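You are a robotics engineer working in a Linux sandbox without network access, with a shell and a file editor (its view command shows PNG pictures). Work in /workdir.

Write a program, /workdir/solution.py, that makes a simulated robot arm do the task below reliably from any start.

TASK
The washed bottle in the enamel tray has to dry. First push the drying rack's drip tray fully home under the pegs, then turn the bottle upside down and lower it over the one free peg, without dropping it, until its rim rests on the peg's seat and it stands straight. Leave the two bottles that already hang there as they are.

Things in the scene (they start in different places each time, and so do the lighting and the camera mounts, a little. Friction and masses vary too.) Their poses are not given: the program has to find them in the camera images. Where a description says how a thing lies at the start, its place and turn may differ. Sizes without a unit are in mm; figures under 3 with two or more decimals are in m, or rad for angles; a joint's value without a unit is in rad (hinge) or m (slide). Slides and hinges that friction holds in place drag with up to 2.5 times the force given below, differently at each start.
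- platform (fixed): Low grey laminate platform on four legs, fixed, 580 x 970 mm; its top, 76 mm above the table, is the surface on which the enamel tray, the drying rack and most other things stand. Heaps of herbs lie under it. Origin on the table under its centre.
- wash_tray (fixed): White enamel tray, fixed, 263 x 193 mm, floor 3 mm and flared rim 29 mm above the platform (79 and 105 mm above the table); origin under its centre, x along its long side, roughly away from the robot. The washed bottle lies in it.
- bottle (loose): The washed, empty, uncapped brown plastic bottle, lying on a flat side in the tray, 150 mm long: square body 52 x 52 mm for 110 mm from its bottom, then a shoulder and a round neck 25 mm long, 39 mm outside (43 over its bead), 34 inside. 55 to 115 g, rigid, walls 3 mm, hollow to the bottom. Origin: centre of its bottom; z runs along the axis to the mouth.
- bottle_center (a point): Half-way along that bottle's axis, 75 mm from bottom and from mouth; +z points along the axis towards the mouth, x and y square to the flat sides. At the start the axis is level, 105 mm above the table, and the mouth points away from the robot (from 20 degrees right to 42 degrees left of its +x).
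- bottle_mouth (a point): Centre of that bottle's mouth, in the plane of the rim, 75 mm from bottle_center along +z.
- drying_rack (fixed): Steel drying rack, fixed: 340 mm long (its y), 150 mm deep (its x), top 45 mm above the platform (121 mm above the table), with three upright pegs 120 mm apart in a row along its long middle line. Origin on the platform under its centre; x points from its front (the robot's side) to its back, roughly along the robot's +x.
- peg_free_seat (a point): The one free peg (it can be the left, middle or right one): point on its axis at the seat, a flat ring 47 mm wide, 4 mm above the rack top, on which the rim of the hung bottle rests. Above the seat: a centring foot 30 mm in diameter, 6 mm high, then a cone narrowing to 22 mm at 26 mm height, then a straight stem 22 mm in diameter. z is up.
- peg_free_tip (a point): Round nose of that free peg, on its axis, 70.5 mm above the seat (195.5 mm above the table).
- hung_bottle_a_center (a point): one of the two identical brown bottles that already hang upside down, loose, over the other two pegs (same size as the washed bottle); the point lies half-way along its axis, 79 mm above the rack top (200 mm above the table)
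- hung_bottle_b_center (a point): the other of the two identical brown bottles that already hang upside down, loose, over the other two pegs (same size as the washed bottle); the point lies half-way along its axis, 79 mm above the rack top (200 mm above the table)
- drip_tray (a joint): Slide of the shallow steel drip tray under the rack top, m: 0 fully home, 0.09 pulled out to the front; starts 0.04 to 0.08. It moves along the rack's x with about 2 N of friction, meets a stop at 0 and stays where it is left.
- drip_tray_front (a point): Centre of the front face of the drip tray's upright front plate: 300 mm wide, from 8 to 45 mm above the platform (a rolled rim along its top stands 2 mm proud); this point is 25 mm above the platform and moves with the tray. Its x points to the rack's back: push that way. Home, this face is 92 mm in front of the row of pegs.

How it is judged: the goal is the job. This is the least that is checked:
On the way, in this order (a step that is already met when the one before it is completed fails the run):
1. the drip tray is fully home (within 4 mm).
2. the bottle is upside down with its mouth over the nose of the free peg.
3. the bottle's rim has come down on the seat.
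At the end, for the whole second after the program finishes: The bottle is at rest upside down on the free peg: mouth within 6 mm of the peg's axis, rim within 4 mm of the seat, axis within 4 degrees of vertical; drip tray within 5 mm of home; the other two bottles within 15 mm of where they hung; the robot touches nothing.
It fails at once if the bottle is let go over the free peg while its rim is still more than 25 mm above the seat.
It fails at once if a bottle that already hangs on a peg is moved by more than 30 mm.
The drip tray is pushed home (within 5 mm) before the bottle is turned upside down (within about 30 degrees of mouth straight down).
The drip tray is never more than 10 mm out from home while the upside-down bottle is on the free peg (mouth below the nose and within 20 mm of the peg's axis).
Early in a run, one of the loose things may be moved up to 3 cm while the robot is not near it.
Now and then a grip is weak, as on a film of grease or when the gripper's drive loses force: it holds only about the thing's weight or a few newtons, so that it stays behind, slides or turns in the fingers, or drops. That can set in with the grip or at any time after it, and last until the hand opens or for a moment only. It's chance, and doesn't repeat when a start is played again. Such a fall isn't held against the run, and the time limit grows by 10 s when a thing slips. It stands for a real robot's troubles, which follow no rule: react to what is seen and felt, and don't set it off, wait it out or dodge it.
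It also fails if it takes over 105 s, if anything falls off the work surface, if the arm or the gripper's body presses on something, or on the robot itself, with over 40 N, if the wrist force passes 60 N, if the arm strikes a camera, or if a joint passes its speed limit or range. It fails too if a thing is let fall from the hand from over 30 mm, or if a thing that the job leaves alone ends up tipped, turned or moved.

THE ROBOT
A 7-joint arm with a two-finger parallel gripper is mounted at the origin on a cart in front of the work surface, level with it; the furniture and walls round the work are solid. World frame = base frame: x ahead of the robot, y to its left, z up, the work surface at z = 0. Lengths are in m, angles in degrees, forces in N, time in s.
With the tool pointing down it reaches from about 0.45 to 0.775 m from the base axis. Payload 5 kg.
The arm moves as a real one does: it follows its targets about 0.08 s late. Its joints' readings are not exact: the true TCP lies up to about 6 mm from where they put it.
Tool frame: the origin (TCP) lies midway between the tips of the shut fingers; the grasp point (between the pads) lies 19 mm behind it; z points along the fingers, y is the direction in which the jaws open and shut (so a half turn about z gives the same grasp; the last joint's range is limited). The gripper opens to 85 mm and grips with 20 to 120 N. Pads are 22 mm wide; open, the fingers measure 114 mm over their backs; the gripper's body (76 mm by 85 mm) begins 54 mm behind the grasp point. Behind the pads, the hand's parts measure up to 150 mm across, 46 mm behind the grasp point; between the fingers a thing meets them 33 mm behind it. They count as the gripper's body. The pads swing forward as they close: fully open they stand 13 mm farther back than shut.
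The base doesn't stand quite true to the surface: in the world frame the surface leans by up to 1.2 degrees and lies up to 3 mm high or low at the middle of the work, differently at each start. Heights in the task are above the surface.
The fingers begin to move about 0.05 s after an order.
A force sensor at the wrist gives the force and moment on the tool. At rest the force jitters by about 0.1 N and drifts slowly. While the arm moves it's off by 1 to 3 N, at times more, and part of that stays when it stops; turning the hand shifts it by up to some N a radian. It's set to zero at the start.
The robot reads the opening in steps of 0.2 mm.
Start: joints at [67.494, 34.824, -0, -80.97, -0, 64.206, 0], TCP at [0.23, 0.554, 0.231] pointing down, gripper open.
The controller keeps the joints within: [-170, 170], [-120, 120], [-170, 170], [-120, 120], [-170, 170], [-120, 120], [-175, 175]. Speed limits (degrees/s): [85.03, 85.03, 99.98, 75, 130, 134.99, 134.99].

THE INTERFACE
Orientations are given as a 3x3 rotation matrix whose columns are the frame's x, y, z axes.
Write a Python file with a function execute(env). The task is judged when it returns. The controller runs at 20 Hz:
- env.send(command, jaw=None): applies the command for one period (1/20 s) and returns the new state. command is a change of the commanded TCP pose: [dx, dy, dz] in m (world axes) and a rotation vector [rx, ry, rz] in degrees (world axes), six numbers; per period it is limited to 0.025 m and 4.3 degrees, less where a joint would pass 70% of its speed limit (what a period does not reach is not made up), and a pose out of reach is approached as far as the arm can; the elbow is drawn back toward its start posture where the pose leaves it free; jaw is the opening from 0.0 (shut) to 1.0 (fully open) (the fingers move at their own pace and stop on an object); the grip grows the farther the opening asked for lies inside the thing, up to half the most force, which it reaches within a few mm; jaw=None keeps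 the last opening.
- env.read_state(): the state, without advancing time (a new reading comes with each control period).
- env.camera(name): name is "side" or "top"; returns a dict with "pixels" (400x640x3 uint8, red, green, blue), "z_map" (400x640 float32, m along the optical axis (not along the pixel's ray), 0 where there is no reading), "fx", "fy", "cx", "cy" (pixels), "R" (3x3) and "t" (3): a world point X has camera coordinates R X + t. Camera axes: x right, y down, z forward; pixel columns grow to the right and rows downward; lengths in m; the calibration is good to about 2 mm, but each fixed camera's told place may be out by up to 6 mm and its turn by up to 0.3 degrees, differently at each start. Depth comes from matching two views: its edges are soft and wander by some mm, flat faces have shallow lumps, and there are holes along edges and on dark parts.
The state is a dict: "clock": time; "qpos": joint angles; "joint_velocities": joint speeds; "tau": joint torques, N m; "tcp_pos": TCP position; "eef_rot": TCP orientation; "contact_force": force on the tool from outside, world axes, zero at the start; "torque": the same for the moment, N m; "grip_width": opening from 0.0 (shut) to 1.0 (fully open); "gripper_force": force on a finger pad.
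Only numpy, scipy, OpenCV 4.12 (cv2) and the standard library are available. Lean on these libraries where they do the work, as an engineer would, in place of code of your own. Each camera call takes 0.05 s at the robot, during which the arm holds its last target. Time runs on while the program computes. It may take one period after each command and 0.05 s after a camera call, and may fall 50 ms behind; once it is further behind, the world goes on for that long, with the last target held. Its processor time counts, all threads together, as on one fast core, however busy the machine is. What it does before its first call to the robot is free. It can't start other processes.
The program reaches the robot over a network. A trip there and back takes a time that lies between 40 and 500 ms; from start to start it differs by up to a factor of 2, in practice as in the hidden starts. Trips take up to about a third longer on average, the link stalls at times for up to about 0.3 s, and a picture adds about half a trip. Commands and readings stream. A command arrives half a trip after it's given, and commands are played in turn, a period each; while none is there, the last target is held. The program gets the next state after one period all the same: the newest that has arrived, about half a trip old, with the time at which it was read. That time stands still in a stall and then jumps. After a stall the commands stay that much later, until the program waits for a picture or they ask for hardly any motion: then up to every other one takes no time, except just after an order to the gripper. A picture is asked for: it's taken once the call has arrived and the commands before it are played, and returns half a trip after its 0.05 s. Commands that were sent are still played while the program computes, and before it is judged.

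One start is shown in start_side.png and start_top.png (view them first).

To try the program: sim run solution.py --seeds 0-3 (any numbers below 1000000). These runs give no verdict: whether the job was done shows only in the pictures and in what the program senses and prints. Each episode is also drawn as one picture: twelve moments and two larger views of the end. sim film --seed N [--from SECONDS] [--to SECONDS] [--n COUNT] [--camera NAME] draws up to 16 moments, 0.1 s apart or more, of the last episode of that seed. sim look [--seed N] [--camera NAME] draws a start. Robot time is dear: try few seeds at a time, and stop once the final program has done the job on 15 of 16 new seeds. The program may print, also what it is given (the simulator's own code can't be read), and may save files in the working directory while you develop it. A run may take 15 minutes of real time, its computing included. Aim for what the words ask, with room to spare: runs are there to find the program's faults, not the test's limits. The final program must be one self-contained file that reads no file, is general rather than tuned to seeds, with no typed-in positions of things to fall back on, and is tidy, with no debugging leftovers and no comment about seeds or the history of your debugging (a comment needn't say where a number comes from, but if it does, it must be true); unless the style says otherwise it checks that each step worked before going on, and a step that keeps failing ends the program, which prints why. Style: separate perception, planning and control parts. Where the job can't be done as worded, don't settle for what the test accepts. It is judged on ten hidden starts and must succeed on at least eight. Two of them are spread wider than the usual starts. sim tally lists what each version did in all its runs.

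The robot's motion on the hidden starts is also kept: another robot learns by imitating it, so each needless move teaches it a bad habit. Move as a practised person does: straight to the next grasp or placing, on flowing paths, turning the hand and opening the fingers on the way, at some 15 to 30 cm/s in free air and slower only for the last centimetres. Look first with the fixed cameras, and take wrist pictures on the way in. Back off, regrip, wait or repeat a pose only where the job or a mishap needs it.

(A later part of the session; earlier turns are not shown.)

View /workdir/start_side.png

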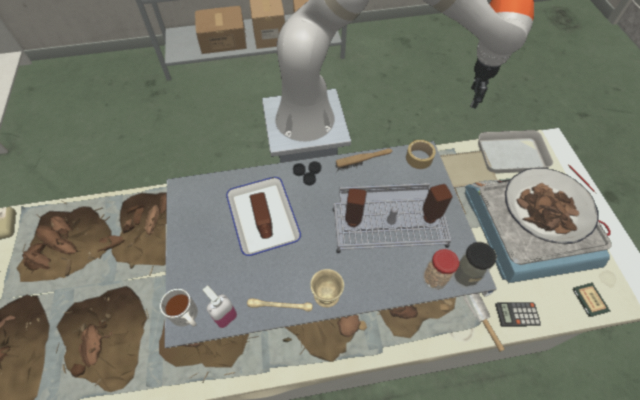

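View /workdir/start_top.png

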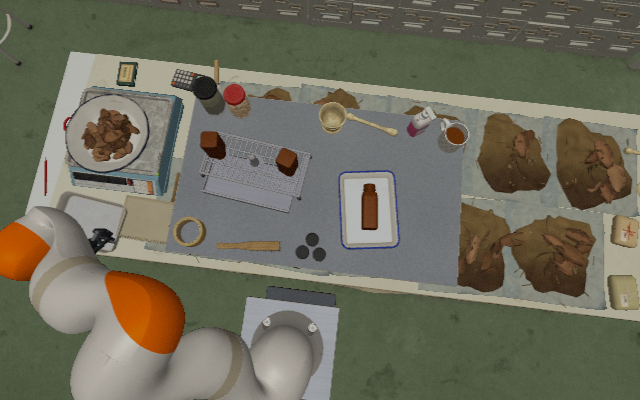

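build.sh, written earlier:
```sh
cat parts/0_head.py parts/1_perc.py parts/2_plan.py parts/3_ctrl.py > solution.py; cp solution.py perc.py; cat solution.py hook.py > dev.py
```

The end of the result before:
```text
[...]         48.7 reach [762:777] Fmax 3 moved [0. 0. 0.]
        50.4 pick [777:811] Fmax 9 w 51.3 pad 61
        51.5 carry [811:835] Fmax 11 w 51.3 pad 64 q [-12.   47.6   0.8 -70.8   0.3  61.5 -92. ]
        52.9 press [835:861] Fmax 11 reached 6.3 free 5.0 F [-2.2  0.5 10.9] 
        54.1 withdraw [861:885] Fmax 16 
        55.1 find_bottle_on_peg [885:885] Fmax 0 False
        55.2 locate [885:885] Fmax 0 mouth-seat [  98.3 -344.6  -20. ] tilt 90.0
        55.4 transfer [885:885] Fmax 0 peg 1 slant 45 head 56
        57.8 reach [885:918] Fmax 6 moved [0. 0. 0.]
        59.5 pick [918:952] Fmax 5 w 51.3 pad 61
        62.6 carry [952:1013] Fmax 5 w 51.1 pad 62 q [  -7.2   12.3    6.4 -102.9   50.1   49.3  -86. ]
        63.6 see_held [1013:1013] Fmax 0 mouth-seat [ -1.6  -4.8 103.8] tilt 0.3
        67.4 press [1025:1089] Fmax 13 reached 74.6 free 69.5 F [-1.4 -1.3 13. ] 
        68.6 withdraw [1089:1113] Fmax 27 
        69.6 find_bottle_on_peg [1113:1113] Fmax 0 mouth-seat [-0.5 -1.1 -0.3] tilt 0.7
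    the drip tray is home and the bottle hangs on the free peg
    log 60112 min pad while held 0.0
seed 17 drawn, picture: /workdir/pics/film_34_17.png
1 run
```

```bash
cd /workdir && cat parts/0_head.py parts/2_plan.py
```

```bash
cd /workdir && cat parts/3_ctrl.py; cat t6.py; cat build.sh
```

```text
"""Push the drip tray home, then hang the washed bottle upside down on the free peg.

Perception fits models of the platform, the bottles and the rack to the two fixed
cameras. Planning picks a slanted grasp near the bottle's bottom together with a
heading of the hand at the peg, so that one turn of the wrist inverts the bottle,
and tries its paths on a model of the arm. Control streams the paths and makes the
two contacts (tray stop, peg seat) by feel.

Poses are 4x4 matrices in the robot's base frame; units are m, rad, N and s.
"""
from dataclasses import dataclass, replace
from functools import cache
from itertools import product

import cv2
import numpy as np
from scipy import ndimage
from scipy.interpolate import BPoly, make_interp_spline
from scipy.optimize import least_squares
from scipy.spatial import KDTree
from scipy.spatial.transform import Rotation, Slerp

# ======================================================================================
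# Sizes and geometry
# ======================================================================================

PLATFORM_TOP = 0.076
BOTTLE_LENGTH, BODY_LENGTH, NECK_START = 0.150, 0.110, 0.125
BODY_HALF, BODY_CORNER, NECK_RADIUS = 0.026, 0.007, 0.0205
PEG_PITCH, PEG_HEIGHT = 0.120, 0.0705
SEAT_HEIGHT, PLATE_TOP = 0.049, 0.045      # above the platform
PLATE_HOME, PLATE_RIM = 0.092, 0.002       # in front of the row of pegs; proud of the plate
JAW_SPAN, GRASP_POINT, PAD_HALF = 0.085, 0.019, 0.011
PERIOD = 0.05
DEG = np.pi / 180
HALF_TURN = np.diag([-1.0, -1.0, 1.0, 1.0])


class Failure(Exception):
    """A step cannot be done; the message says why."""


def unit(v):
    return v / np.linalg.norm(v, axis=-1, keepdims=True)


def pose(position=(0, 0, 0), rotvec=(0, 0, 0)):
    T = np.eye(4)
    T[:3, :3] = cv2.Rodrigues(np.asarray(rotvec, float))[0]
    T[:3, 3] = position
    return T


def frame(origin, z, x_hint):
    """Pose with the given z axis and its x axis as near x_hint as possible."""
    z = unit(np.asarray(z, float))
    y = unit(np.cross(z, x_hint))
    T = np.eye(4)
    T[:3] = np.column_stack([np.cross(y, z), y, z, origin])
    return T


def shifted(T, offset):
    T = T.copy()
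    T[..., :3, 3] += offset
    return T


def to_world(T, points):
    return points @ np.swapaxes(T[..., :3, :3], -1, -2) + T[..., None, :3, 3]


def to_local(T, points):
    return (points - T[..., None, :3, 3]) @ T[..., :3, :3]


def point(T, x=0.0, y=0.0, z=0.0):
    return T[..., :3, :] @ np.array([x, y, z, 1.0])


def turn_between(A, B):
    """Rotation vectors (world axes) that take the orientations A to B."""
    R = B[..., :3, :3] @ np.swapaxes(A[..., :3, :3], -1, -2)
    return Rotation.from_matrix(R.reshape(-1, 3, 3)).as_rotvec().reshape(R.shape[:-1])


def angle_between(a, b):
    return np.arccos(np.clip(a @ b, -1, 1))


def bottle_distance(points):
    """Signed distance to the bottle's outside, for points in the bottle's frame."""
    x, y, z = np.abs(points[..., 0]), np.abs(points[..., 1]), points[..., 2]
    taper = np.clip((z - BODY_LENGTH) / (NECK_START - BODY_LENGTH), 0, 1)
    flat = (BODY_HALF - BODY_CORNER) * (1 - taper)
    radius = BODY_CORNER + (NECK_RADIUS - BODY_CORNER) * taper
    x, y = x - flat, y - flat
    side = np.hypot(np.maximum(x, 0), np.maximum(y, 0)) + np.minimum(np.maximum(x, y), 0) - radius
    end = np.abs(z - BOTTLE_LENGTH / 2) - BOTTLE_LENGTH / 2
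    return np.hypot(np.maximum(side, 0), np.maximum(end, 0)) + np.minimum(np.maximum(side, end), 0)


def ring(z, flat, radius, count=16):
    """Points round a square with rounded corners (a circle if flat is 0) at height z."""
    a = (np.arange(count) + 0.5) * 2 * np.pi / count
    xy = np.column_stack([np.cos(a), np.sin(a)])
    return np.column_stack([flat * np.sign(xy) + radius * xy, np.full(count, z)])


def body_ring(z, count=16):
    return ring(z, BODY_HALF - BODY_CORNER, BODY_CORNER, count)


# ======================================================================================
# Planning
# ======================================================================================

SHOULDER, UPPER_ARM, FOREARM, HAND = np.array([0, 0, 0.36]), 0.42, 0.40, 0.2994
JOINT_RANGE = np.array([155, 105, 60, 118.2, 155, 110, 167]) * DEG     # inside the true limits
JOINT_SPEED = np.array([85, 85, 100, 75, 130, 135, 135]) * DEG * 0.55
ELBOW_PULL = 0.5 * np.array([0, 0, 1, 0, 1, 0, 0])    # the controller's pull to zero, per second
SPEED, TURN_SPEED, SIDEWAYS_ACCELERATION, RAMP_TIME = 0.28, 70 * DEG, 0.4, 0.55
FREE_MARGIN = 0.02
# Shapes of a curve: how far it rises, how far it drops, whether it tucks in towards the base.
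ARCHES = ((0.02, 0.04, 0), (0.09, 0.09, 0), (0.03, 0.04, 1), (0.1, 0.08, 1), (0.13, 0.16, 0),
          (0.18, 0.06, 1), (0.08, 0.26, 0), (0.2, 0.24, 0), (0.26, 0.12, 1), (0.16, 0.38, 0),
          (0.36, 0.16, 1))
TUCKED_SPAN, BASE_RADIUS = 0.43, 0.15
GRASP_HOVER, LIFT, MOUTH_HOVER, ENTRY_GAP = 0.075, 0.03, 0.032, 0.003
RELEASE_OPENING = 0.066
# Ways to grip, in order of preference: pads' height over the bottle's axis, opening on the way in.
GRIPS = ((0.005, 0.082), (0.011, 0.082), (0.011, 0.072), (0.017, 0.072))
PUSH_HEIGHT, PUSH_GAP, LAY_GAP = 0.028, 0.008, 0.010


def cheapest(costs, count=None):
    """Indices of the finite costs, cheapest first."""
    return [k for k in np.argsort(costs) if np.isfinite(costs[k])][:count]


def forward(q):
    """Tool poses and Jacobians for a batch of joint vectors."""
    x, y, z = np.broadcast_to(np.eye(3)[:, None], (3, len(q), 3))
    position, axes, origins = np.broadcast_to(SHOULDER, x.shape), [], []
    for k, (c, s) in enumerate(zip(np.cos(q.T)[..., None], np.sin(q.T)[..., None])):
        origins.append(position)
        if k % 2 == 0:
            axes.append(z)
            x, y = c * x + s * y, c * y - s * x
        else:
            sign = -1 if k == 3 else 1
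            axes.append(sign * y)
            x, z = c * x - sign * s * z, c * z + sign * s * x
            position = position + z * (UPPER_ARM, FOREARM, HAND)[k // 2]
    axes, origins = np.stack(axes, 1), np.stack(origins, 1)
    jacobian = np.concatenate([np.cross(axes, position[:, None] - origins), axes], 2)
    return np.stack([-x, -y, z, position], 2), jacobian.transpose(0, 2, 1)


def track(q, paths, duration):
    """Joint paths the controller makes of tool paths: least motion, elbow drawn back."""
    q = np.broadcast_to(q, (len(paths), 7))
    joints, stray = [], np.zeros(len(paths))
    for goal in paths.transpose(1, 0, 2, 3):
        for pull in (duration / paths.shape[1], 0):
            T, J = forward(q)
            spin = goal[:, :3, :3] @ T[:, :, :3].transpose(0, 2, 1)
            spin = (spin - spin.transpose(0, 2, 1))[:, (2, 0, 1), (1, 2, 0)] / 2
            error = np.concatenate([goal[:, :3, 3] - T[:, :, 3], spin], 1)[..., None]
            drift = (-pull * ELBOW_PULL * q)[..., None]
            Jt = J.transpose(0, 2, 1)
            step = drift + Jt @ np.linalg.solve(J @ Jt + 1e-5 * np.eye(6), error - J @ drift)
            q = q + step[..., 0]
        stray = np.maximum(stray, np.abs(error).max((1, 2)))
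        joints.append(q)
    joints = np.stack(joints, 1)
    allowed = np.maximum(JOINT_RANGE, np.abs(joints[:, :1]) + 0.2 * DEG)
    return joints, (np.abs(joints) < allowed).all((1, 2)) & (stray < 0.05)


def wrist_polar(wrist):
    offset = wrist - SHOULDER
    return np.stack([np.arctan2(offset[..., 1], offset[..., 0]),
                     np.linalg.norm(offset, axis=-1), offset[..., 2]], -1)


def elbow_degrees(tools):
    span = np.linalg.norm(point(tools, z=-HAND) - SHOULDER, axis=-1)
    cosine = (span ** 2 - UPPER_ARM ** 2 - FOREARM ** 2) / (2 * UPPER_ARM * FOREARM)
    return np.arccos(np.clip(cosine, -1, 1)) / DEG


def reach_cost(tools):
    """0 for poses in easy reach, rising as the elbow nears its limits, infinite beyond."""
    elbow = elbow_degrees(tools)
    cost = (np.maximum(elbow - 112, 0) / 5) ** 2 + (np.maximum(50 - elbow, 0) / 20) ** 2
    return np.where((elbow < 117.3) & (elbow > 25), cost, np.inf)


def curves(starts, goals, arches, long_way, count=32):
    """Paths that leave and arrive vertically while the hand turns about one axis.

    The wrist moves on a Bezier curve in (bearing, distance from the shoulder, height),
    which keeps it within the elbow's range.
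    """
    a, b = point(starts, z=-HAND), point(goals, z=-HAND)
    rise, drop = np.eye(3)[2] * arches.T[:2, :, None]
    control = wrist_polar(np.stack([a, a + rise, b + drop, b]))
    control[1:3, :, 1] += arches[:, 2] * (TUCKED_SPAN - control[1:3, :, 1])
    u = np.linspace(0, 1, count)
    bearing, span, height = BPoly(control[:, None], [0, 1])(u).transpose(2, 1, 0)
    radius = np.sqrt(np.maximum(span ** 2 - height ** 2, 0.01))
    wrist = SHOULDER + np.stack([radius * np.cos(bearing), radius * np.sin(bearing), height], -1)
    turn = turn_between(starts, goals)
    angle = np.linalg.norm(turn, axis=1, keepdims=True) + 1e-9
    turn = np.where(long_way[:, None], turn * (1 - 2 * np.pi / angle), turn)
    turns = turn[:, None] * (u * u * (3 - 2 * u))[:, None]
    paths = np.tile(np.eye(4), (len(starts), count, 1, 1))
    paths[..., :3, :3] = (Rotation.from_rotvec(turns.reshape(-1, 3)).as_matrix()
                          .reshape(-1, count, 3, 3) @ starts[:, None, :3, :3])
    paths[..., :3, 3] = wrist + HAND * paths[..., :3, 2]
    return paths


def bend(*offsets, count=7):
    """Points along the Bezier curve with these control points."""
    return BPoly(np.array(offsets, float)[:, None], [0, 1])(np.linspace(0, 1, count))


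def along(T, offsets):
    return shifted(np.tile(T[..., None, :, :], (len(offsets), 1, 1)), offsets)


def glide(start, goal, drop=(0, 0, 0), count=12):
    """A short path from one pose to another that comes in along -drop."""
    u = np.linspace(0, 1, count)
    travel = goal[:3, 3] - start[:3, 3]
    path = along(start, bend((0, 0, 0), travel + drop, travel, count=count))
    turns = turn_between(start, goal) * (u * (2 - u))[:, None]
    path[:, :3, :3] = Rotation.from_rotvec(turns).as_matrix() @ start[:3, :3]
    return path


def step_times(paths, joints, speed=SPEED):
    """Least time for each step of the paths under the limits on speed and turning."""
    steps = np.diff(paths[..., :3, 3], axis=-2)
    length = np.linalg.norm(steps, axis=-1)
    heading = steps / (length[..., None] + 1e-9)
    veer = np.linalg.norm(np.gradient(heading, axis=-2), axis=-1)
    turn = np.linalg.norm(np.diff(paths[..., :3, :3], axis=-3), axis=(-1, -2)) / np.sqrt(2)
    limits = np.stack([length / speed, turn / TURN_SPEED,
                       np.sqrt(length * veer / SIDEWAYS_ACCELERATION),
                       (np.abs(np.diff(joints, axis=-2)) / JOINT_SPEED).max(-1)])
    return np.sum(limits ** 6, axis=0) ** (1 / 6) + 1e-6


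def schedule(q, path, speed=SPEED, end_speed=0.0):
    """One pose per control period along a path, from rest to rest or to `end_speed`."""
    joints, _ = track(q, path[None], 2.5)
    if end_speed:
        left = np.linalg.norm(path[1:, :3, 3] - path[-1, :3, 3], axis=1)
        speed = np.minimum(speed, end_speed + 3 * left)
    marks = np.r_[0, np.cumsum(step_times(path, joints[0], speed))]
    count = int(np.ceil(marks[-1] / PERIOD))
    ramp = np.hanning(min(int(RAMP_TIME / PERIOD), count + 2) + 2)[1:-1]
    rate = np.convolve(np.ones(count + (len(ramp) if end_speed else 0)), ramp / ramp.sum())
    progress = np.cumsum(rate) * marks[-1] / count
    progress = np.minimum(progress[progress < marks[-1] + 1e-6], marks[-1])
    poses = np.tile(np.eye(4), (len(progress), 1, 1))
    poses[:, :3, 3] = make_interp_spline(marks, path[:, :3, 3], k=1)(progress)
    poses[:, :3, :3] = Slerp(marks, Rotation.from_matrix(path[:, :3, :3]))(progress).as_matrix()
    return poses


@cache
def hand_points(opening):
    """Points on the outside of the fingers, the gripper's body and the wrist (tool frame)."""
    def block(half_x, y_range, z_range):
        xs, ys, zs = (np.linspace(a, b, int(np.ceil(abs(b - a) / 0.014)) + 1)
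                      for a, b in ((-half_x, half_x), y_range, z_range))
        grid = np.array(list(product(xs[[0, -1]], ys, zs)))
        return np.vstack([grid, grid * [1, -1, 1]])

    half, tip = opening / 2, -0.013 * (opening / JAW_SPAN) ** 2.4
    body = [ring(z, 0, 1, 20) * [0.038, 0.043, 1] for z in np.linspace(-0.073, -0.16, 6)]
    wrist = [ring(z, 0, r, 20) for z, r in ((-0.17, 0.05), (-0.2, 0.055), (-0.235, 0.07),
                                            (-0.27, 0.075), (-0.3, 0.075), (-0.34, 0.07))]
    return np.vstack([block(PAD_HALF, (half, half + 0.0145), (tip, tip - 0.036)),
                      block(0.014, (half + 0.01, half + 0.0325), (tip - 0.043, tip - 0.056)),
                      block(0.014, (0.055, 0.068), (-0.085, -0.11)),
                      block(0.0195, (0.012, half + 0.012), (tip - 0.045, tip - 0.058)),
                      *body, *wrist])


SHUT_HAND, HOLDING_HAND, RELEASING_HAND, OPEN_HAND = map(
    hand_points, (0, 2 * BODY_HALF, RELEASE_OPENING, JAW_SPAN))
BOTTLE_POINTS = np.vstack([body_ring(z, 12) for z in np.linspace(0, BODY_LENGTH, 5)]
                          + [ring(z, 0, NECK_RADIUS, 12) for z in (0.135, BOTTLE_LENGTH)])


def loaded_hand(hold):
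    """The hand's points together with those of a bottle held at `hold` (tool frame)."""
    return np.vstack([HOLDING_HAND, to_world(hold, BOTTLE_POINTS)])


class Obstacles:
    """Distances to the platform, the things on it, the hung bottles and the robot's base."""
    CELL, RANGE = 0.005, 0.035
    THIN_RIMS = 0.005       # the soft depth shows thin rims lower than they are

    def __init__(self, scene):
        self.scene, cloud = scene, scene.fixed
        self.low = np.r_[scene.outline.min(0) - 0.15, 0]
        shape = np.ceil((np.ptp(scene.outline, axis=0) + 0.3) / self.CELL).astype(int)
        cells = np.round((cloud[:, :2] - self.low[:2]) / self.CELL).astype(int)
        inside = ((cells >= 0) & (cells < shape)).all(1)
        tops = np.zeros(shape)
        np.maximum.at(tops, tuple(cells[inside].T), cloud[inside, 2] + self.THIN_RIMS)
        levels = np.arange(0, tops.max() + self.RANGE + self.CELL, self.CELL)
        flat = np.array([cv2.distanceTransform((tops < z).astype(np.uint8), cv2.DIST_L2, 5)
                         for z in levels])
        reach = int(round(self.RANGE / self.CELL))
        flat = np.minimum(flat, reach) ** 2
        field = flat.copy()
        for k in range(1, reach):
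            np.minimum(field[k:], flat[:-k] + k * k, out=field[k:])
        self.field = (np.sqrt(field) * self.CELL).transpose(1, 2, 0)

    def to_hung(self, points):
        return np.minimum(*(bottle_distance(to_local(b, points)) for b in self.scene.rack.hung))

    def to_things(self, points):
        cells = np.moveaxis((points - self.low) / self.CELL, -1, 0)
        return ndimage.map_coordinates(self.field, cells, order=1, cval=self.RANGE)

    def clearance(self, poses, shape):
        """Least distance of a shape (points in the moving frame) at each of the poses."""
< truncated lines 338-371 >
...tle @ np.linalg.inv(self.hold)


class Planner:
    STAY = np.zeros((1, 3))

    def __init__(self, scene):
        self.scene, self.rack, self.up = scene, scene.rack, scene.up
        self.obstacles = Obstacles(scene)
        self.lift_off = self.rising(0.005)

    def rising(self, height):
        return bend((0, 0, 0), self.up * height, count=4)

    def _trials(self, q, starts, goals, arches, way_out, way_in):
        """Paths for each start and goal: every arch, turning either way; with their costs."""
        wide = np.linalg.norm(turn_between(starts, goals), axis=1) > 120 * DEG
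        index, arch, long_way = np.array(
            [(k, a, way) for k in range(len(goals)) for a in range(len(arches))
             for way in range(1 + wide[k])]).T
        arches = np.array(arches)[arch] * [len(way_out) > 1, 1, 1]
        first, last = along(starts[index], way_out), along(goals[index], way_in)
        middle = curves(first[:, -1], last[:, 0], arches, long_way > 0)
        paths = np.concatenate([first[:, :-1], middle, last[:, 1:]], 1)
        joints, reached = track(np.broadcast_to(q, (len(goals), 7))[index], paths, 3.0)
        wrist_bend = joints[..., 5] * np.sign(joints[:, :1, 5])
        reached &= (wrist_bend.min(1) > 7 * DEG) | (wrist_bend[:, 0] < 10 * DEG)
        straight_wrist = np.maximum(1 - wrist_bend.min(1) / (20 * DEG), 0)
        strain = np.maximum(np.abs(joints[..., [2, 4, 5, 6]]) - JOINT_RANGE[[2, 4, 5, 6]]
                            + 25 * DEG, 0).max((1, 2)) / (25 * DEG)
        radius = np.linalg.norm(paths[..., :2, 3], axis=-1)
        inward = np.maximum(radius[:, [0, -1]].min(1) - radius.min(1), 0)
        cost = step_times(paths, joints).sum(1) + 2 * straight_wrist + strain ** 2 + 8 * inward
        return index, paths, joints, np.where(reached, cost, np.inf)

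    def _is_clear(self, path, shape, swing):
        """The path keeps its margin, which shrinks only towards ends that are close to things."""
        clearance = self.obstacles.clearance(path, shape)
        if swing:
            dangling = point(path, z=-GRASP_POINT)[:, None] - self.rising(0.115)
            clearance = np.minimum(clearance, self.obstacles.to_hung(dangling).min(1))
        needed = np.full(len(path), FREE_MARGIN)
        for end in (0, -1):
            away = np.linalg.norm(path[:, :3, 3] - path[end, :3, 3], axis=1)
            needed = np.minimum(needed, clearance[end] - 0.003 + 0.12 * away)
        return bool(np.all(clearance >= needed))

    def route(self, q, start, goal, shape, way_out=STAY, way_in=STAY, swing=False):
        """The quickest clear route, or None.

        With `swing` a bottle that swung down in the fingers would miss the hung ones too.
        """
        _, paths, joints, cost = self._trials(q, start[None], goal[None], ARCHES, way_out, way_in)
        curve = slice(len(way_out) - 1, paths.shape[1] - len(way_in) + 1)
        for k in cheapest(cost):
            if self._is_clear(paths[k, curve], shape, swing):
                return Route(paths[k], joints[k, -1], cost[k])
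        return None

    def carry(self, q, start, transfer):
        way_in = self.STAY if transfer.to_peg else self.rising(2 * LIFT)[::-1]
        return self.route(q, start, transfer.goal, loaded_hand(transfer.hold), self.rising(LIFT),
                          way_in, swing=transfer.to_peg)

    def push(self, q, start, opening):
        """Push with the sides of the shut fingers, as near the plate's middle as is easy."""
        back = self.rack.pose[:3, 0]
        way_in = bend(-0.018 * back + 0.03 * self.up, -0.018 * back, (0, 0, 0))
        way_out = bend((0, 0, 0), -0.012 * back, -0.012 * back + 0.04 * self.up)
        across, lean, side = np.array(list(product(
            np.arange(-0.12, 0.121, 0.02), (0, 6, 12, -6, -12), (0, 10, -10, 20, -20, 30, -30)))).T
        overhang = (PLATE_TOP - PUSH_HEIGHT) * np.tan(np.maximum(-lean, 0) * DEG)
        homes = np.tile(np.eye(4), (len(across), 1, 1))
        homes[:, :3, :3] = Rotation.from_euler(
            "XY", np.column_stack([180 + side, lean]), degrees=True).as_matrix()
        homes[:, :3, 3] = np.column_stack([-PLATE_HOME - PLATE_RIM - PAD_HALF - overhang, across,
                                           np.full(len(across), PUSH_HEIGHT)])
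        homes = self.rack.pose @ homes
        readies = shifted(homes, -back * (opening + PUSH_GAP))
        entries = along(readies, way_in[::3])
        ease = (8 * np.abs(across) + 0.01 * lean + 0.08 * np.maximum(-lean, 0) + 0.06 * np.abs(side)
                + reach_cost(entries).max(1))
        easy, cost = cheapest(ease, 100), np.full(len(ease), np.inf)
        room = self.obstacles.clearance(entries[easy], SHUT_HAND).min(1)
        beside = self.obstacles.to_hung(to_world(homes[easy], SHUT_HAND)).min(1)
        cost[easy] = np.where(np.minimum(room, beside - 0.004) > 0.002, ease[easy], np.inf) + 200 * (
            np.maximum(0.015 - room, 0) + np.maximum(0.022 - beside, 0))
        for k, flip in product(cheapest(cost, 8), (np.eye(4), HALF_TURN)):
            route = self.route(q, start, readies[k] @ flip, SHUT_HAND, way_in=way_in)
            if route:
                home = homes[k] @ flip
                joints = track(route.joints, glide(route.path[-1], home)[None], 2.5)[0][0, -1]
                return Push(route.path, back, opening, home, joints, way_out)
        raise Failure("the drip tray cannot be reached")

    def _grasp_room(self, grasps, opening):
        return np.minimum(self.obstacles.clearance(grasps, hand_points(opening)),
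                          self.obstacles.clearance(grasps, HOLDING_HAND))

    def _grasps(self, q, start, way_out, bottle, slants, stations):
        """Reachable grasps as (hold, opening, cost, joints).

        The pads lie `station` from the bottle's bottom; a slanted hand points towards the mouth.
        """
        found = []
        for face, slant, station in product(range(4), slants, stations):
            s, c = np.sin(slant * DEG), np.cos(slant * DEG)
            side = bottle @ pose(rotvec=[0, 0, face * np.pi / 2])
            if side[2, :3] @ [-c, 0, s] > -0.3:
                continue
            choices = []
            for rank, (height, opening) in enumerate(GRIPS):
                grasp = side @ frame([height * c, 0, station], [-c, 0, s], [s, 0, c])
                grasp = grasp @ pose([0, 0, GRASP_POINT])
                cost = rank / 2 + reach_cost(along(grasp, self.rising(GRASP_HOVER))).max()
                room = self._grasp_room(grasp, opening) if np.isfinite(cost) else 0
                if room > 0.002:
                    choices.append((cost + 200 * max(0.012 - room, 0), grasp, opening))
                if room > 0.012:
                    break
            if choices:
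                cost, grasp, opening = min(choices, key=lambda choice: choice[0])
                found += [(cost, grasp, opening), (cost, grasp @ HALF_TURN, opening)]
        if not found:
            return []
        cost, grasps, openings = zip(*found)
        index, _, joints, travel = self._trials(
            q, np.tile(start, (len(grasps), 1, 1)), np.array(grasps), ARCHES[1:2], way_out,
            self.rising(GRASP_HOVER)[::-1])
        best = [min(np.flatnonzero(index == k), key=travel.__getitem__) for k in range(len(grasps))]
        return [(np.linalg.inv(grasps[k]) @ bottle, openings[k], cost[k] + travel[j], joints[j, -1])
                for k, j in enumerate(best) if np.isfinite(travel[j])]

    def seated(self, hold, headings):
        """Tool poses that put a bottle held at `hold` on the seat, the hand pointing these ways."""
        top = self.rack.seat + self.up * BOTTLE_LENGTH
        bottles = np.array([frame(top, -self.up, [np.cos(a), np.sin(a), 0]) for a in headings])
        facing = pose(rotvec=[0, 0, np.arctan2(hold[2, 1], hold[2, 0])])
        return bottles @ np.linalg.inv(hold @ facing)

    def _placing_costs(self, tools):
        """Costs of seated tool poses: reach, and room for the fingers beside the hung bottles."""
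        cost = reach_cost(along(tools, self.rising(PEG_HEIGHT + MOUTH_HOVER))).max(1)
        near = np.isfinite(cost)
        room = self.obstacles.clearance(tools[near], RELEASING_HAND)
        cost[near] += np.where(room > 0.006, 4 * (np.maximum(0.026 - room, 0) / 0.02) ** 2, np.inf)
        return cost

    def hover(self, seated):
        return shifted(seated, self.up * (PEG_HEIGHT + MOUTH_HOVER))

    def _choose(self, q, start, way_out, options):
        """The cheapest workable of (cost, transfer, joints at the grasp)."""
        if not options:
            return None
        cost, transfers, joints = zip(*options)
        index, _, _, travel = self._trials(
            np.array(joints), np.array([t.grasp for t in transfers]),
            np.array([t.goal for t in transfers]), ARCHES[1:2], self.rising(LIFT), self.STAY)
        bound = np.array(cost)[index] + travel
        best, least = None, np.inf
        for j in cheapest(bound, 24):
            k = index[j]
            if bound[j] > least - 0.3:
                break
            carry = self.carry(joints[k], transfers[k].grasp, transfers[k])
            if (carry and cost[k] + carry.cost < least
                    and self.approach(q, start, transfers[k], way_out)):
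                best, least = transfers[k], cost[k] + carry.cost
        return best

    def approach(self, q, start, transfer, way_out):
        """Route to the pose above the grasp, or None."""
        above = shifted(transfer.grasp, self.up * GRASP_HOVER)
        return self.route(q, start, above, OPEN_HAND, way_out)

    def descent(self, start, grasp):
        return glide(start, grasp, self.up * 0.6 * GRASP_HOVER)

    def is_workable(self, q, start, transfer):
        """Whether a transfer can go ahead from a pose more or less above its grasp."""
        grasp = transfer.grasp
        joints, reached = track(q, self.descent(start, grasp)[None], 1.0)
        offset = np.linalg.norm(grasp[:3, 3] + self.up * GRASP_HOVER - start[:3, 3])
        return bool(reached[0] and offset < 0.045
                    and angle_between(grasp[:3, 1], start[:3, 1]) < 30 * DEG
                    and self._grasp_room(grasp, transfer.opening) > 0.002
                    and self.carry(joints[0, -1], grasp, transfer))

    def _direct(self, q, start, way_out, bottle):
        headings, costs, options = np.arange(-100, 101, 4) * DEG, {}, []
        slants = [*range(0, 61, 5), 75]
        for hold, opening, cost, joints in self._grasps(q, start, way_out, bottle, slants, [0.02]):
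            tools, kind = self.seated(hold, headings), tuple(np.round(hold[2, 2:], 4))
            if kind not in costs:
                costs[kind] = self._placing_costs(tools)
            turn = np.linalg.norm(turn_between(bottle @ np.linalg.inv(hold), tools), axis=1)
            total = cost + costs[kind]
            ranked = cheapest(total + turn / TURN_SPEED)
            options += [(total[k], Transfer(hold, opening, bottle, self.hover(tools[k]), True), joints)
                        for k in ranked[:3] + ranked[4::4]]
        return self._choose(q, start, way_out, sorted(options, key=lambda o: o[0])[:160])

    def _lay_down_spots(self):
        """Poses of a bottle lying in a clear place, across the arm so that any slant is in reach."""
        low, high = self.scene.outline.min(0) + 0.12, self.scene.outline.max(0) - 0.12
        spots = []
        for x, y, side in product(*(np.arange(a, b, 0.03) for a, b in zip(low, high)), (1, -1)):
            if 0.54 < np.hypot(x, y) < 0.7:
                axis = unit(np.cross(self.up, [x, y, 0])) * side
                centre = np.array([x, y, 0]) + self.up * (BODY_HALF - self.scene.height([x, y, 0]))
                spots.append(frame(centre - axis * BOTTLE_LENGTH / 2, axis, self.up))
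        spots = np.array(spots)
        footprint = np.array(list(product([-0.02], np.linspace(-0.06, 0.06, 7),
                                          np.linspace(-0.02, BOTTLE_LENGTH, 9))))
        room = self.obstacles.to_things(to_world(spots, footprint)).min(1)
        return spots[room > min(0.015, room.max() - 0.003)]

    def _relay(self, q, start, way_out, bottle):
        spots, options = self._lay_down_spots(), []
        spots = spots[np.argsort(np.linalg.norm(spots[:, :3, 3] - bottle[:3, 3], axis=1))[:12]]
        for hold, opening, cost, joints in self._grasps(q, start, way_out, bottle,
                                                        (-40, -20, 0, 20), (0.03, 0.06, 0.09)):
            facing = pose(rotvec=[0, 0, np.arctan2(-hold[2, 1], -hold[2, 0])])
            tools = shifted(spots @ np.linalg.inv(hold @ facing), self.up * LAY_GAP)
            cramped = self.obstacles.to_things(to_world(tools, OPEN_HAND)).min(1) < 0.012
            total = np.where(cramped, np.inf, cost + reach_cost(tools) + abs(hold[2, 2]))
            options += [(c, Transfer(hold, opening, bottle, tool, False), joints)
                        for c, tool in zip(total, tools) if np.isfinite(c)]
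        return self._choose(q, start, way_out, sorted(options, key=lambda o: o[0])[:160])

    def transfer(self, q, start, way_out, bottle):
        """How to take the bottle to the peg; failing that, to a place from where it can be."""
        plan = self._direct(q, start, way_out, bottle) or self._relay(q, start, way_out, bottle)
        if plan is None:
            raise Failure("the bottle lies where it cannot be gripped and carried")
        return plan

    def entry(self, start, bottle):
        """Path that brings the mouth onto the peg's nose, upright; None if it is too far off."""
        nose = self.rack.seat + self.up * (PEG_HEIGHT + ENTRY_GAP)
        offset = point(bottle, z=BOTTLE_LENGTH) - nose
        height = offset @ self.up
        if (angle_between(bottle[:3, 2], -self.up) > 8 * DEG or height < 0.004
                or np.linalg.norm(offset - height * self.up) > min(0.03, 0.006 + height)):
            return None
        upright = frame(nose + self.up * BOTTLE_LENGTH, -self.up, bottle[:3, 0])
        goal = upright @ np.linalg.inv(bottle) @ start
        way_down = along(goal, self.rising(-PEG_HEIGHT - ENTRY_GAP))
        if (elbow_degrees(way_down).max() > 119.3
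                or self.obstacles.clearance(way_down[-1], RELEASING_HAND) < 0.002):
            return None
        return glide(start, goal, self.up * 0.7 * height)

    def realign(self, q, start, hold):
        """Route to above the peg for a bottle that has moved in the fingers, or None."""
        tools = self.seated(hold, np.arange(-120, 121, 4) * DEG)
        cost = (self._placing_costs(tools)
                + np.linalg.norm(turn_between(start, tools), axis=1) / TURN_SPEED)
        for k in cheapest(cost, 8):
            route = self.route(q, start, self.hover(tools[k]), loaded_hand(hold), self.lift_off)
            if route:
                return route
        return None
```

```text

# ======================================================================================
# Control
# ======================================================================================

CREEP_SPEED, PRESS_ACCELERATION = 0.005, 0.22
CREEP_LEAD = 0.0021     # how far commands may run ahead of the readings near a hard stop
BUMP_FORCE = 18.0
FIRM_GRIP = 30.0


class Robot:
    """Streams poses to the arm and keeps its latest state."""

    def __init__(self, env):
        self.env = env
        self.state = env.read_state()
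        self.target = self.tool
        self.velocity = np.zeros(3)

    @property
    def tool(self):
        T = np.eye(4)
        T[:3, :3], T[:3, 3] = self.state["eef_rot"], self.state["tcp_pos"]
        return T

    @property
    def joints(self):
        return np.asarray(self.state["qpos"]) * DEG

    @property
    def force(self):
        return np.asarray(self.state["contact_force"])

    @property
    def opening(self):
        return self.state["grip_width"] * JAW_SPAN

    @property
    def pad_force(self):
        return self.state["gripper_force"]

    def step(self, target=None, opening=None):
        target = self.target if target is None else target
        shift = target[:3, 3] - self.target[:3, 3]
        command = np.r_[shift, turn_between(self.target, target) / DEG]
        self.state = self.env.send(command, None if opening is None else opening / JAW_SPAN)
        self.target, self.velocity = target, shift / PERIOD

    def hold(self, duration, opening=None, until=lambda: False):
        """Stand still for a time or until a condition holds; returns whether it did."""
        for _ in range(round(duration / PERIOD)):
            self.step(opening=opening)
            if until():
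                return True
        return False

    def look(self, names=CAMERAS):
        """Take pictures; if the arm is at rest by then, re-base the target on its pose."""
        shots = {name: self.env.camera(name) for name in names}
        self.state = self.env.read_state()
        twist = forward(self.joints[None])[1][0] @ self.state["joint_velocities"] * DEG
        if np.linalg.norm(twist[:3]) < 0.004 and np.linalg.norm(twist[3:]) < DEG:
            self.target = self.tool
        return shots

    def follow(self, path, speed=SPEED, end_speed=0.0, opening=None, alarm=lambda: False):
        """Move along a path, setting the fingers once under way.

        Brakes and returns False on the alarm or on a bump.
        """
        poses = schedule(self.joints, path, speed, end_speed)
        for k, target in enumerate(poses):
            self.step(target, opening if k >= len(poses) // 4 else None)
            under_way = np.linalg.norm(self.tool[:3, 3] - path[0, :3, 3]) > 0.008
            bumped = under_way and np.linalg.norm(self.force) > BUMP_FORCE
            if bumped or alarm():
                self._brake(poses[max(k - 1, 0)], 0 if bumped else 4)
                return False
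        return True

    def _brake(self, previous, periods):
        shift, turn = self.target[:3, 3] - previous[:3, 3], turn_between(previous, self.target)
        for share in np.linspace(1, 0, periods + 2)[1:-1]:
            target = shifted(self.target, shift * share)
            target[:3, :3] = pose(rotvec=turn * share)[:3, :3] @ target[:3, :3]
            self.step(target)

    def press(self, direction, free, limit, speed, threshold, alarm=lambda: False):
        """Advance until the force against the motion passes `threshold`.

        Moves briskly for `free(reached)` metres, then creeps with the commands kept just ahead
        of the late readings, which bounds the force at a hard stop. Returns how far the tool
        had come at the contact, or None on the alarm or after `limit` metres without contact.
        """
        start, resting = self.target, self.force
        sent, rate = 0.0, max(self.velocity @ direction, 0.0)
        lead = CREEP_LEAD * (1 - 0.55 * (start[:3, 2] @ direction) ** 2)    # stiffest end-on
        deadline = self.state["clock"] + 12.0
        while self.state["clock"] < deadline and not alarm():
            reached = (self.tool[:3, 3] - start[:3, 3]) @ direction
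            clear = free(reached)
            knocks = 10.0 if reached < clear - 0.008 else 0.0
            if (resting - self.force) @ direction > threshold + knocks:
                self.step(shifted(start, direction * (reached - 0.0005)))
                return reached
            if reached > limit:
                break
            left = max(clear - sent - rate * PERIOD, 0)
            braking = np.sqrt(CREEP_SPEED ** 2 + PRESS_ACCELERATION * left)
            rate = min(speed, rate + 2 * PRESS_ACCELERATION * PERIOD, braking)
            sent = max(sent, min(sent + rate * PERIOD, max(clear, reached) + lead))
            self.step(shifted(start, direction * sent))
        return None

    def grip(self):
        """Close on the bottle; returns whether it is held firmly."""
        for gap in (0.016, 0.011, 0.007, 0.004, 0.002, 0.0, -0.002):
            self.step(opening=2 * BODY_HALF + gap)
        return self.hold(1.3, 0.0, lambda: self.pad_force > FIRM_GRIP) and not self.is_empty()

    def is_empty(self):
        return self.opening < 2 * NECK_RADIUS - 0.005

    def release(self):
        self.hold(0.25, RELEASE_OPENING)


class FirstTouch:
    """Notes where the fingers meet the drip tray, to tell how far it can be pushed briskly."""
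    DOUBT = 0.011       # of the plate's place relative to the arm
    SHORT = 0.002       # of the tray's travel

    def __init__(self, robot, opening):
        self.robot, self.opening, self.resting = robot, opening, robot.force
        self.untouched, self.touched = -np.inf, None

    def __call__(self, reached):
        robot = self.robot
        if self.touched is None:
            if robot.pad_force > 0.4 or np.linalg.norm(robot.force - self.resting) > 3.0:
                self.touched = reached
            else:
                self.untouched = reached
        earliest = PUSH_GAP - self.DOUBT
        if self.touched is not None and self.untouched < PUSH_GAP + self.DOUBT:
            # The touch lies between two readings; if they are far apart, lean on the cameras.
            touch = max(self.untouched, min(self.touched - 0.003, PUSH_GAP - 0.001))
            earliest = max(earliest, touch - self.SHORT)
        return earliest + self.opening


class GripWatch:
    """Alarm for an empty hand, or for a grip that faded and may have caught the bottle anew."""

    def __init__(self, robot):
        self.robot, self.faded = robot, False

    def __call__(self):
        firm = self.robot.pad_force > FIRM_GRIP
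        self.faded |= not firm
        return self.robot.is_empty() or (self.faded and firm)


# ======================================================================================
# The job
# ======================================================================================

ATTEMPTS = 6


class Mishap(Exception):
    """The bottle is no longer where the plan has it; another attempt may succeed."""


class Job:
    def __init__(self, env):
        self.robot = Robot(env)
        self.start = self.robot.tool
        self.scene = self.survey()
        self.planner = Planner(self.scene)
        self.up, self.rack = self.scene.up, self.scene.rack
        self.tray_is_home = False

    def survey(self):
        """The scene from both cameras; looks again if something moved between the pictures."""
        for _ in range(3):
            try:
                return Scene(self.robot.look(), self.start)
            except Failure as failure:
                reason = failure
        raise reason

    def run(self):
        robot, planner = self.robot, self.planner
        push = planner.push(robot.joints, robot.target, self.scene.opening)
        transfer = planner.transfer(push.joints, push.home, push.way_out, self.scene.bottle)
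        self.push_tray(push)
        way_out = push.way_out
        for _ in range(ATTEMPTS):
            try:
                transfer = self.reach(transfer, way_out)
                self.pick(transfer)
                self.carry(transfer)
                if transfer.to_peg:
                    self.hang(transfer.hold)
                else:
                    self.lay_down()
            except Mishap as mishap:
                print(f"{mishap}; looking again")
            self.withdraw()
            views = self.look()
            if self.is_hung(views):
                return
            bottle, way_out = self.locate(views), planner.lift_off
            transfer = planner.transfer(robot.joints, robot.target, way_out, bottle)
        raise Failure(f"the bottle is not on the peg after {ATTEMPTS} attempts")

    def look(self, names=CAMERAS):
        return self.scene.views(self.robot.look(names))

    def push_tray(self, push):
        """Push until the tray's stop is felt."""
        robot = self.robot
        if not robot.follow(push.path, end_speed=0.04, opening=0.0):
            raise Failure("the hand met something on its way to the drip tray")
        limit = PUSH_GAP + push.opening + 0.018
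        if robot.press(push.direction, FirstTouch(robot, push.opening), limit, speed=0.06,
                       threshold=8.5) is None:
            raise Failure("the drip tray's stop was not felt")

    def reach(self, transfer, way_out):
        """Go above the bottle; check from there that the tray is home and the bottle in place."""
        robot, planner, scene = self.robot, self.planner, self.scene
        for _ in range(4):
            route = planner.approach(robot.joints, robot.target, transfer, way_out)
            if route is None:
                transfer = planner.transfer(robot.joints, robot.target, way_out, transfer.bottle)
                continue
            if not robot.follow(route.path, opening=transfer.opening):
                raise Mishap("the hand met something on its way to the bottle")
            views, way_out = self.look(["side"]), planner.lift_off
            opening = 0.0 if self.tray_is_home else scene.tray_opening(views)
            self.tray_is_home = opening < 0.005
            if not self.tray_is_home:
                push = planner.push(robot.joints, robot.target, opening)
                self.push_tray(push)
                way_out = push.way_out
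                continue
            transfer = replace(transfer, bottle=scene.refind_bottle(views, transfer.bottle))
            if planner.is_workable(robot.joints, robot.target, transfer):
                return transfer
            transfer = planner.transfer(robot.joints, robot.target, way_out, transfer.bottle)
        raise Failure("the drip tray does not stay home, or no grasp stays in reach")

    def pick(self, transfer):
        robot = self.robot
        if not robot.follow(self.planner.descent(robot.target, transfer.grasp), speed=0.16,
                            alarm=lambda: robot.pad_force > 5.0):
            raise Mishap("the fingers met something on their way down")
        if not robot.grip():
            raise Mishap("the grip is empty or weak")

    def carry(self, transfer):
        """Lift and turn the bottle. If it only shifts in the fingers, `hang` sees to that."""
        robot = self.robot
        route = self.planner.carry(robot.joints, robot.target, transfer)
        if route is None:
            raise Mishap("there is no clear way with the bottle")
        arrived = robot.follow(route.path, alarm=robot.is_empty)
        if robot.is_empty():
            raise Mishap("the bottle slid out of the fingers")
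        if not arrived and not transfer.to_peg:
            raise Failure("the carried bottle met something")

    def lay_down(self):
        self.robot.press(-self.up, lambda _: LAY_GAP / 2, LAY_GAP + 0.006, speed=0.03,
                         threshold=4.0)

    def see_held(self, hold):
        """Where the held bottle is, in the cameras' frame."""
        robot = self.robot
        for _ in range(2):
            bottle = self.scene.find_held_bottle(self.look(), robot.target, robot.target @ hold)
            if robot.is_empty() or (bottle is None and robot.pad_force < 0.5):
                raise Mishap("the bottle slid out of the fingers")
            if bottle is not None:
                return bottle
        raise Failure("the bottle in the fingers cannot be made out")

    def hang(self, hold):
        """Line the mouth up with the peg by sight, then lower the bottle to the seat by feel."""
        robot, planner = self.robot, self.planner
        for _ in range(5):
            bottle = self.see_held(hold)
            hold = np.linalg.inv(robot.target) @ bottle
            entry = planner.entry(robot.target, bottle)
            if entry is not None:
                if self.lower(entry):
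                    return
                continue
            print("the bottle has shifted in the fingers; lining it up again")
            route = planner.realign(robot.joints, robot.target, hold)
            if route is None:
                raise Failure("the bottle cannot be lined up with the peg as it is held")
            robot.follow(route.path, alarm=robot.is_empty)
        raise Failure("the bottle does not go down over the peg")

    def lower(self, entry):
        """Lower the bottle to the seat; if it catches or shifts on the way, lift it off again."""
        robot, watch = self.robot, GripWatch(self.robot)
        travel = PEG_HEIGHT + ENTRY_GAP
        if robot.follow(entry, speed=0.1, end_speed=0.06, alarm=watch):
            robot.press(-self.up, lambda _: travel - 0.004, travel + 0.008, speed=0.09,
                        threshold=5.0, alarm=watch)
        if robot.is_empty():
            raise Mishap("the bottle slid out of the fingers over the peg")
        if (entry[-1, :3, 3] - robot.target[:3, 3]) @ self.up > travel - 0.008:
            return True
        print("the bottle caught or shifted above the seat; lifting it off")
        self.rise((entry[0, :3, 3] - robot.target[:3, 3]) @ self.up)
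        return False

    def rise(self, distance):
        robot = self.robot
        if distance > 0.005:
            robot.follow(glide(robot.target, shifted(robot.target, self.up * distance)), speed=0.18)

    def withdraw(self):
        """Open the fingers and, unless they are well above everything, lift them clear."""
        self.robot.release()
        clear = SEAT_HEIGHT + BOTTLE_LENGTH + 0.05
        self.rise(min(GRASP_HOVER, clear - self.scene.height(self.robot.target[:3, 3])))

    def is_hung(self, views):
        bottle = self.scene.find_bottle_on_peg(views)
        if bottle is None:
            return False
        if (np.linalg.norm(point(bottle, z=BOTTLE_LENGTH) - self.rack.seat) > 0.008
                or angle_between(bottle[:3, 2], -self.up) > 4 * DEG):
            raise Failure("the bottle is on the peg but does not stand straight on its seat")
        return True

    def locate(self, views):
        """Find the loose bottle, moving the arm out of the way if it hides it."""
        robot, planner = self.robot, self.planner
        bottle = self.scene.find_bottle(views)
        if bottle is None:
            route = planner.route(robot.joints, robot.target, self.start, OPEN_HAND,
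                                  planner.lift_off)
            if route and robot.follow(route.path):
                bottle = self.scene.find_bottle(self.look())
        if bottle is None:
            raise Failure("the bottle cannot be found")
        hung_middle = self.rack.seat + self.up * BOTTLE_LENGTH / 2
        if np.linalg.norm(point(bottle, z=BOTTLE_LENGTH / 2) - hung_middle) < BODY_HALF:
            raise Failure("the bottle is on the peg, but its seating could not be confirmed")
        return bottle


def execute(env):
    try:
        Job(env).run()
        print("the drip tray is home and the bottle hangs on the free peg")
    except Failure as failure:
        print(f"stopped: {failure}")
from perc import *
import time,sys,copy
from viz import load
from t4 import info
np.set_printoptions(precision=2,suppress=True,linewidth=220)
d=load(4);S0=Scene({n:d[n] for n in CAMERAS},frame(d['state']['tcp_pos'],[0,0,-1],[1,0,0]))
q=d['state']['qpos']*DEG; T=np.eye(4); T[:3]=forward(q[None])[0][0]
def synth(seed):
    r=np.random.default_rng(seed); S=copy.copy(S0); F=S0.fixed
    l=to_local(S0.rack.pose,F); rk=(abs(l[:,0])<.13)&(abs(l[:,1])<.2)&(l[:,2]<.13); bl=to_local(S0.bottle,F); tk=(abs(bl[:,1])<.125)&(abs(bl[:,2]-.075)<.16)
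    def lv(x,y,a): p=np.array([x,y,0.]); p=p-S0.up*S0.height(p); return frame(p,S0.up,[np.cos(a*DEG),np.sin(a*DEG),0])
    rx,ry,ra=r.uniform(.53,.67),r.uniform(-.01,.26),r.uniform(-22,22); k=r.integers(3)-1
    R=lv(rx,ry,ra); ll=l[rk]; peg=ll[:,2]>.058; ll[peg,1]+=.12*(k+1)
    bx,by,ba=r.uniform(.39,.6),r.uniform(-.44,min(-.15,ry-.31)),r.uniform(-55,70); B=lv(bx,by,ba); B=frame(point(B,-.075,0,.029),B[:3,0],S0.up)
    S.fixed=np.vstack([F[~rk&~tk],to_world(R,ll),to_world(B,bl[tk])]); S.bottle=B
    S.rack=Rack(R,[R@frame([0,.12*j,.199],[0,0,-1],[1,r.uniform(-.5,.5),0]) for j in(-1,0,1) if j!=k],point(R,0,.12*k,.049)); S.opening=r.uniform(.04,.08)
    return S,'rack %.2f %.2f %3.0f k %2d open %.0f bottle %.2f %.2f %3.0f'%(rx,ry,ra,k,S.opening*1e3,bx,by,ba)
if __name__=='__main__':
  for i in range(int(sys.argv[1]),int(sys.argv[2])):
    S,desc=synth(i); P=Planner(S); t=time.process_time()
    try:
        pu=P.push(q,T,S.opening); tr=P.transfer(pu.joints,pu.home,pu.way_out,S.bottle); t=time.process_time()-t
        a=P.approach(pu.joints,pu.home,tr,pu.way_out).path; q1,s1=info(P,pu.joints,a,OPEN_HAND); q1,_=info(P,q1,glide(a[-1],tr.grasp),OPEN_HAND); c=P.carry(q1,tr.grasp,tr)
        s2=info(P,q1,c.path,loaded_hand(tr.hold))[1] if c else 'NOCARRY'
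        if not tr.to_peg:
            up=shifted(tr.goal,S.up*.065); t2=P.transfer(c.joints,up,P.lift_off,shifted(tr.goal@tr.hold,-S.up*.007)); desc+=' THEN %d'%t2.to_peg
        print(i,desc,'t%.1f'%t,'pushroom %.0f %.0f'%(1e3*P.obstacles.clearance(pu.path,SHUT_HAND).min(),1e3*P.obstacles.to_hung(to_world(pu.home,SHUT_HAND)).min()),'peg' if tr.to_peg else 'RELAY','sl %.0f'%(np.arcsin(tr.hold[2,2])/DEG),'hd %.0f'%(np.arctan2(tr.goal[1,2],tr.goal[0,2])/DEG),'room %.0f'%(1e3*P.obstacles.clearance(shifted(tr.goal,-S.up*.1025),RELEASING_HAND)),s1[:10],'rmin %.2f'%np.linalg.norm(c.path[:,:2,3],axis=1).min(),'|',s2[:10],s2[s2.find('minJ6'):])
    except Failure as e: print(i,desc,'FAIL',e)
cat parts/0_head.py parts/1_perc.py parts/2_plan.py parts/3_ctrl.py > solution.py; cp solution.py perc.py; cat solution.py hook.py > dev.py
```

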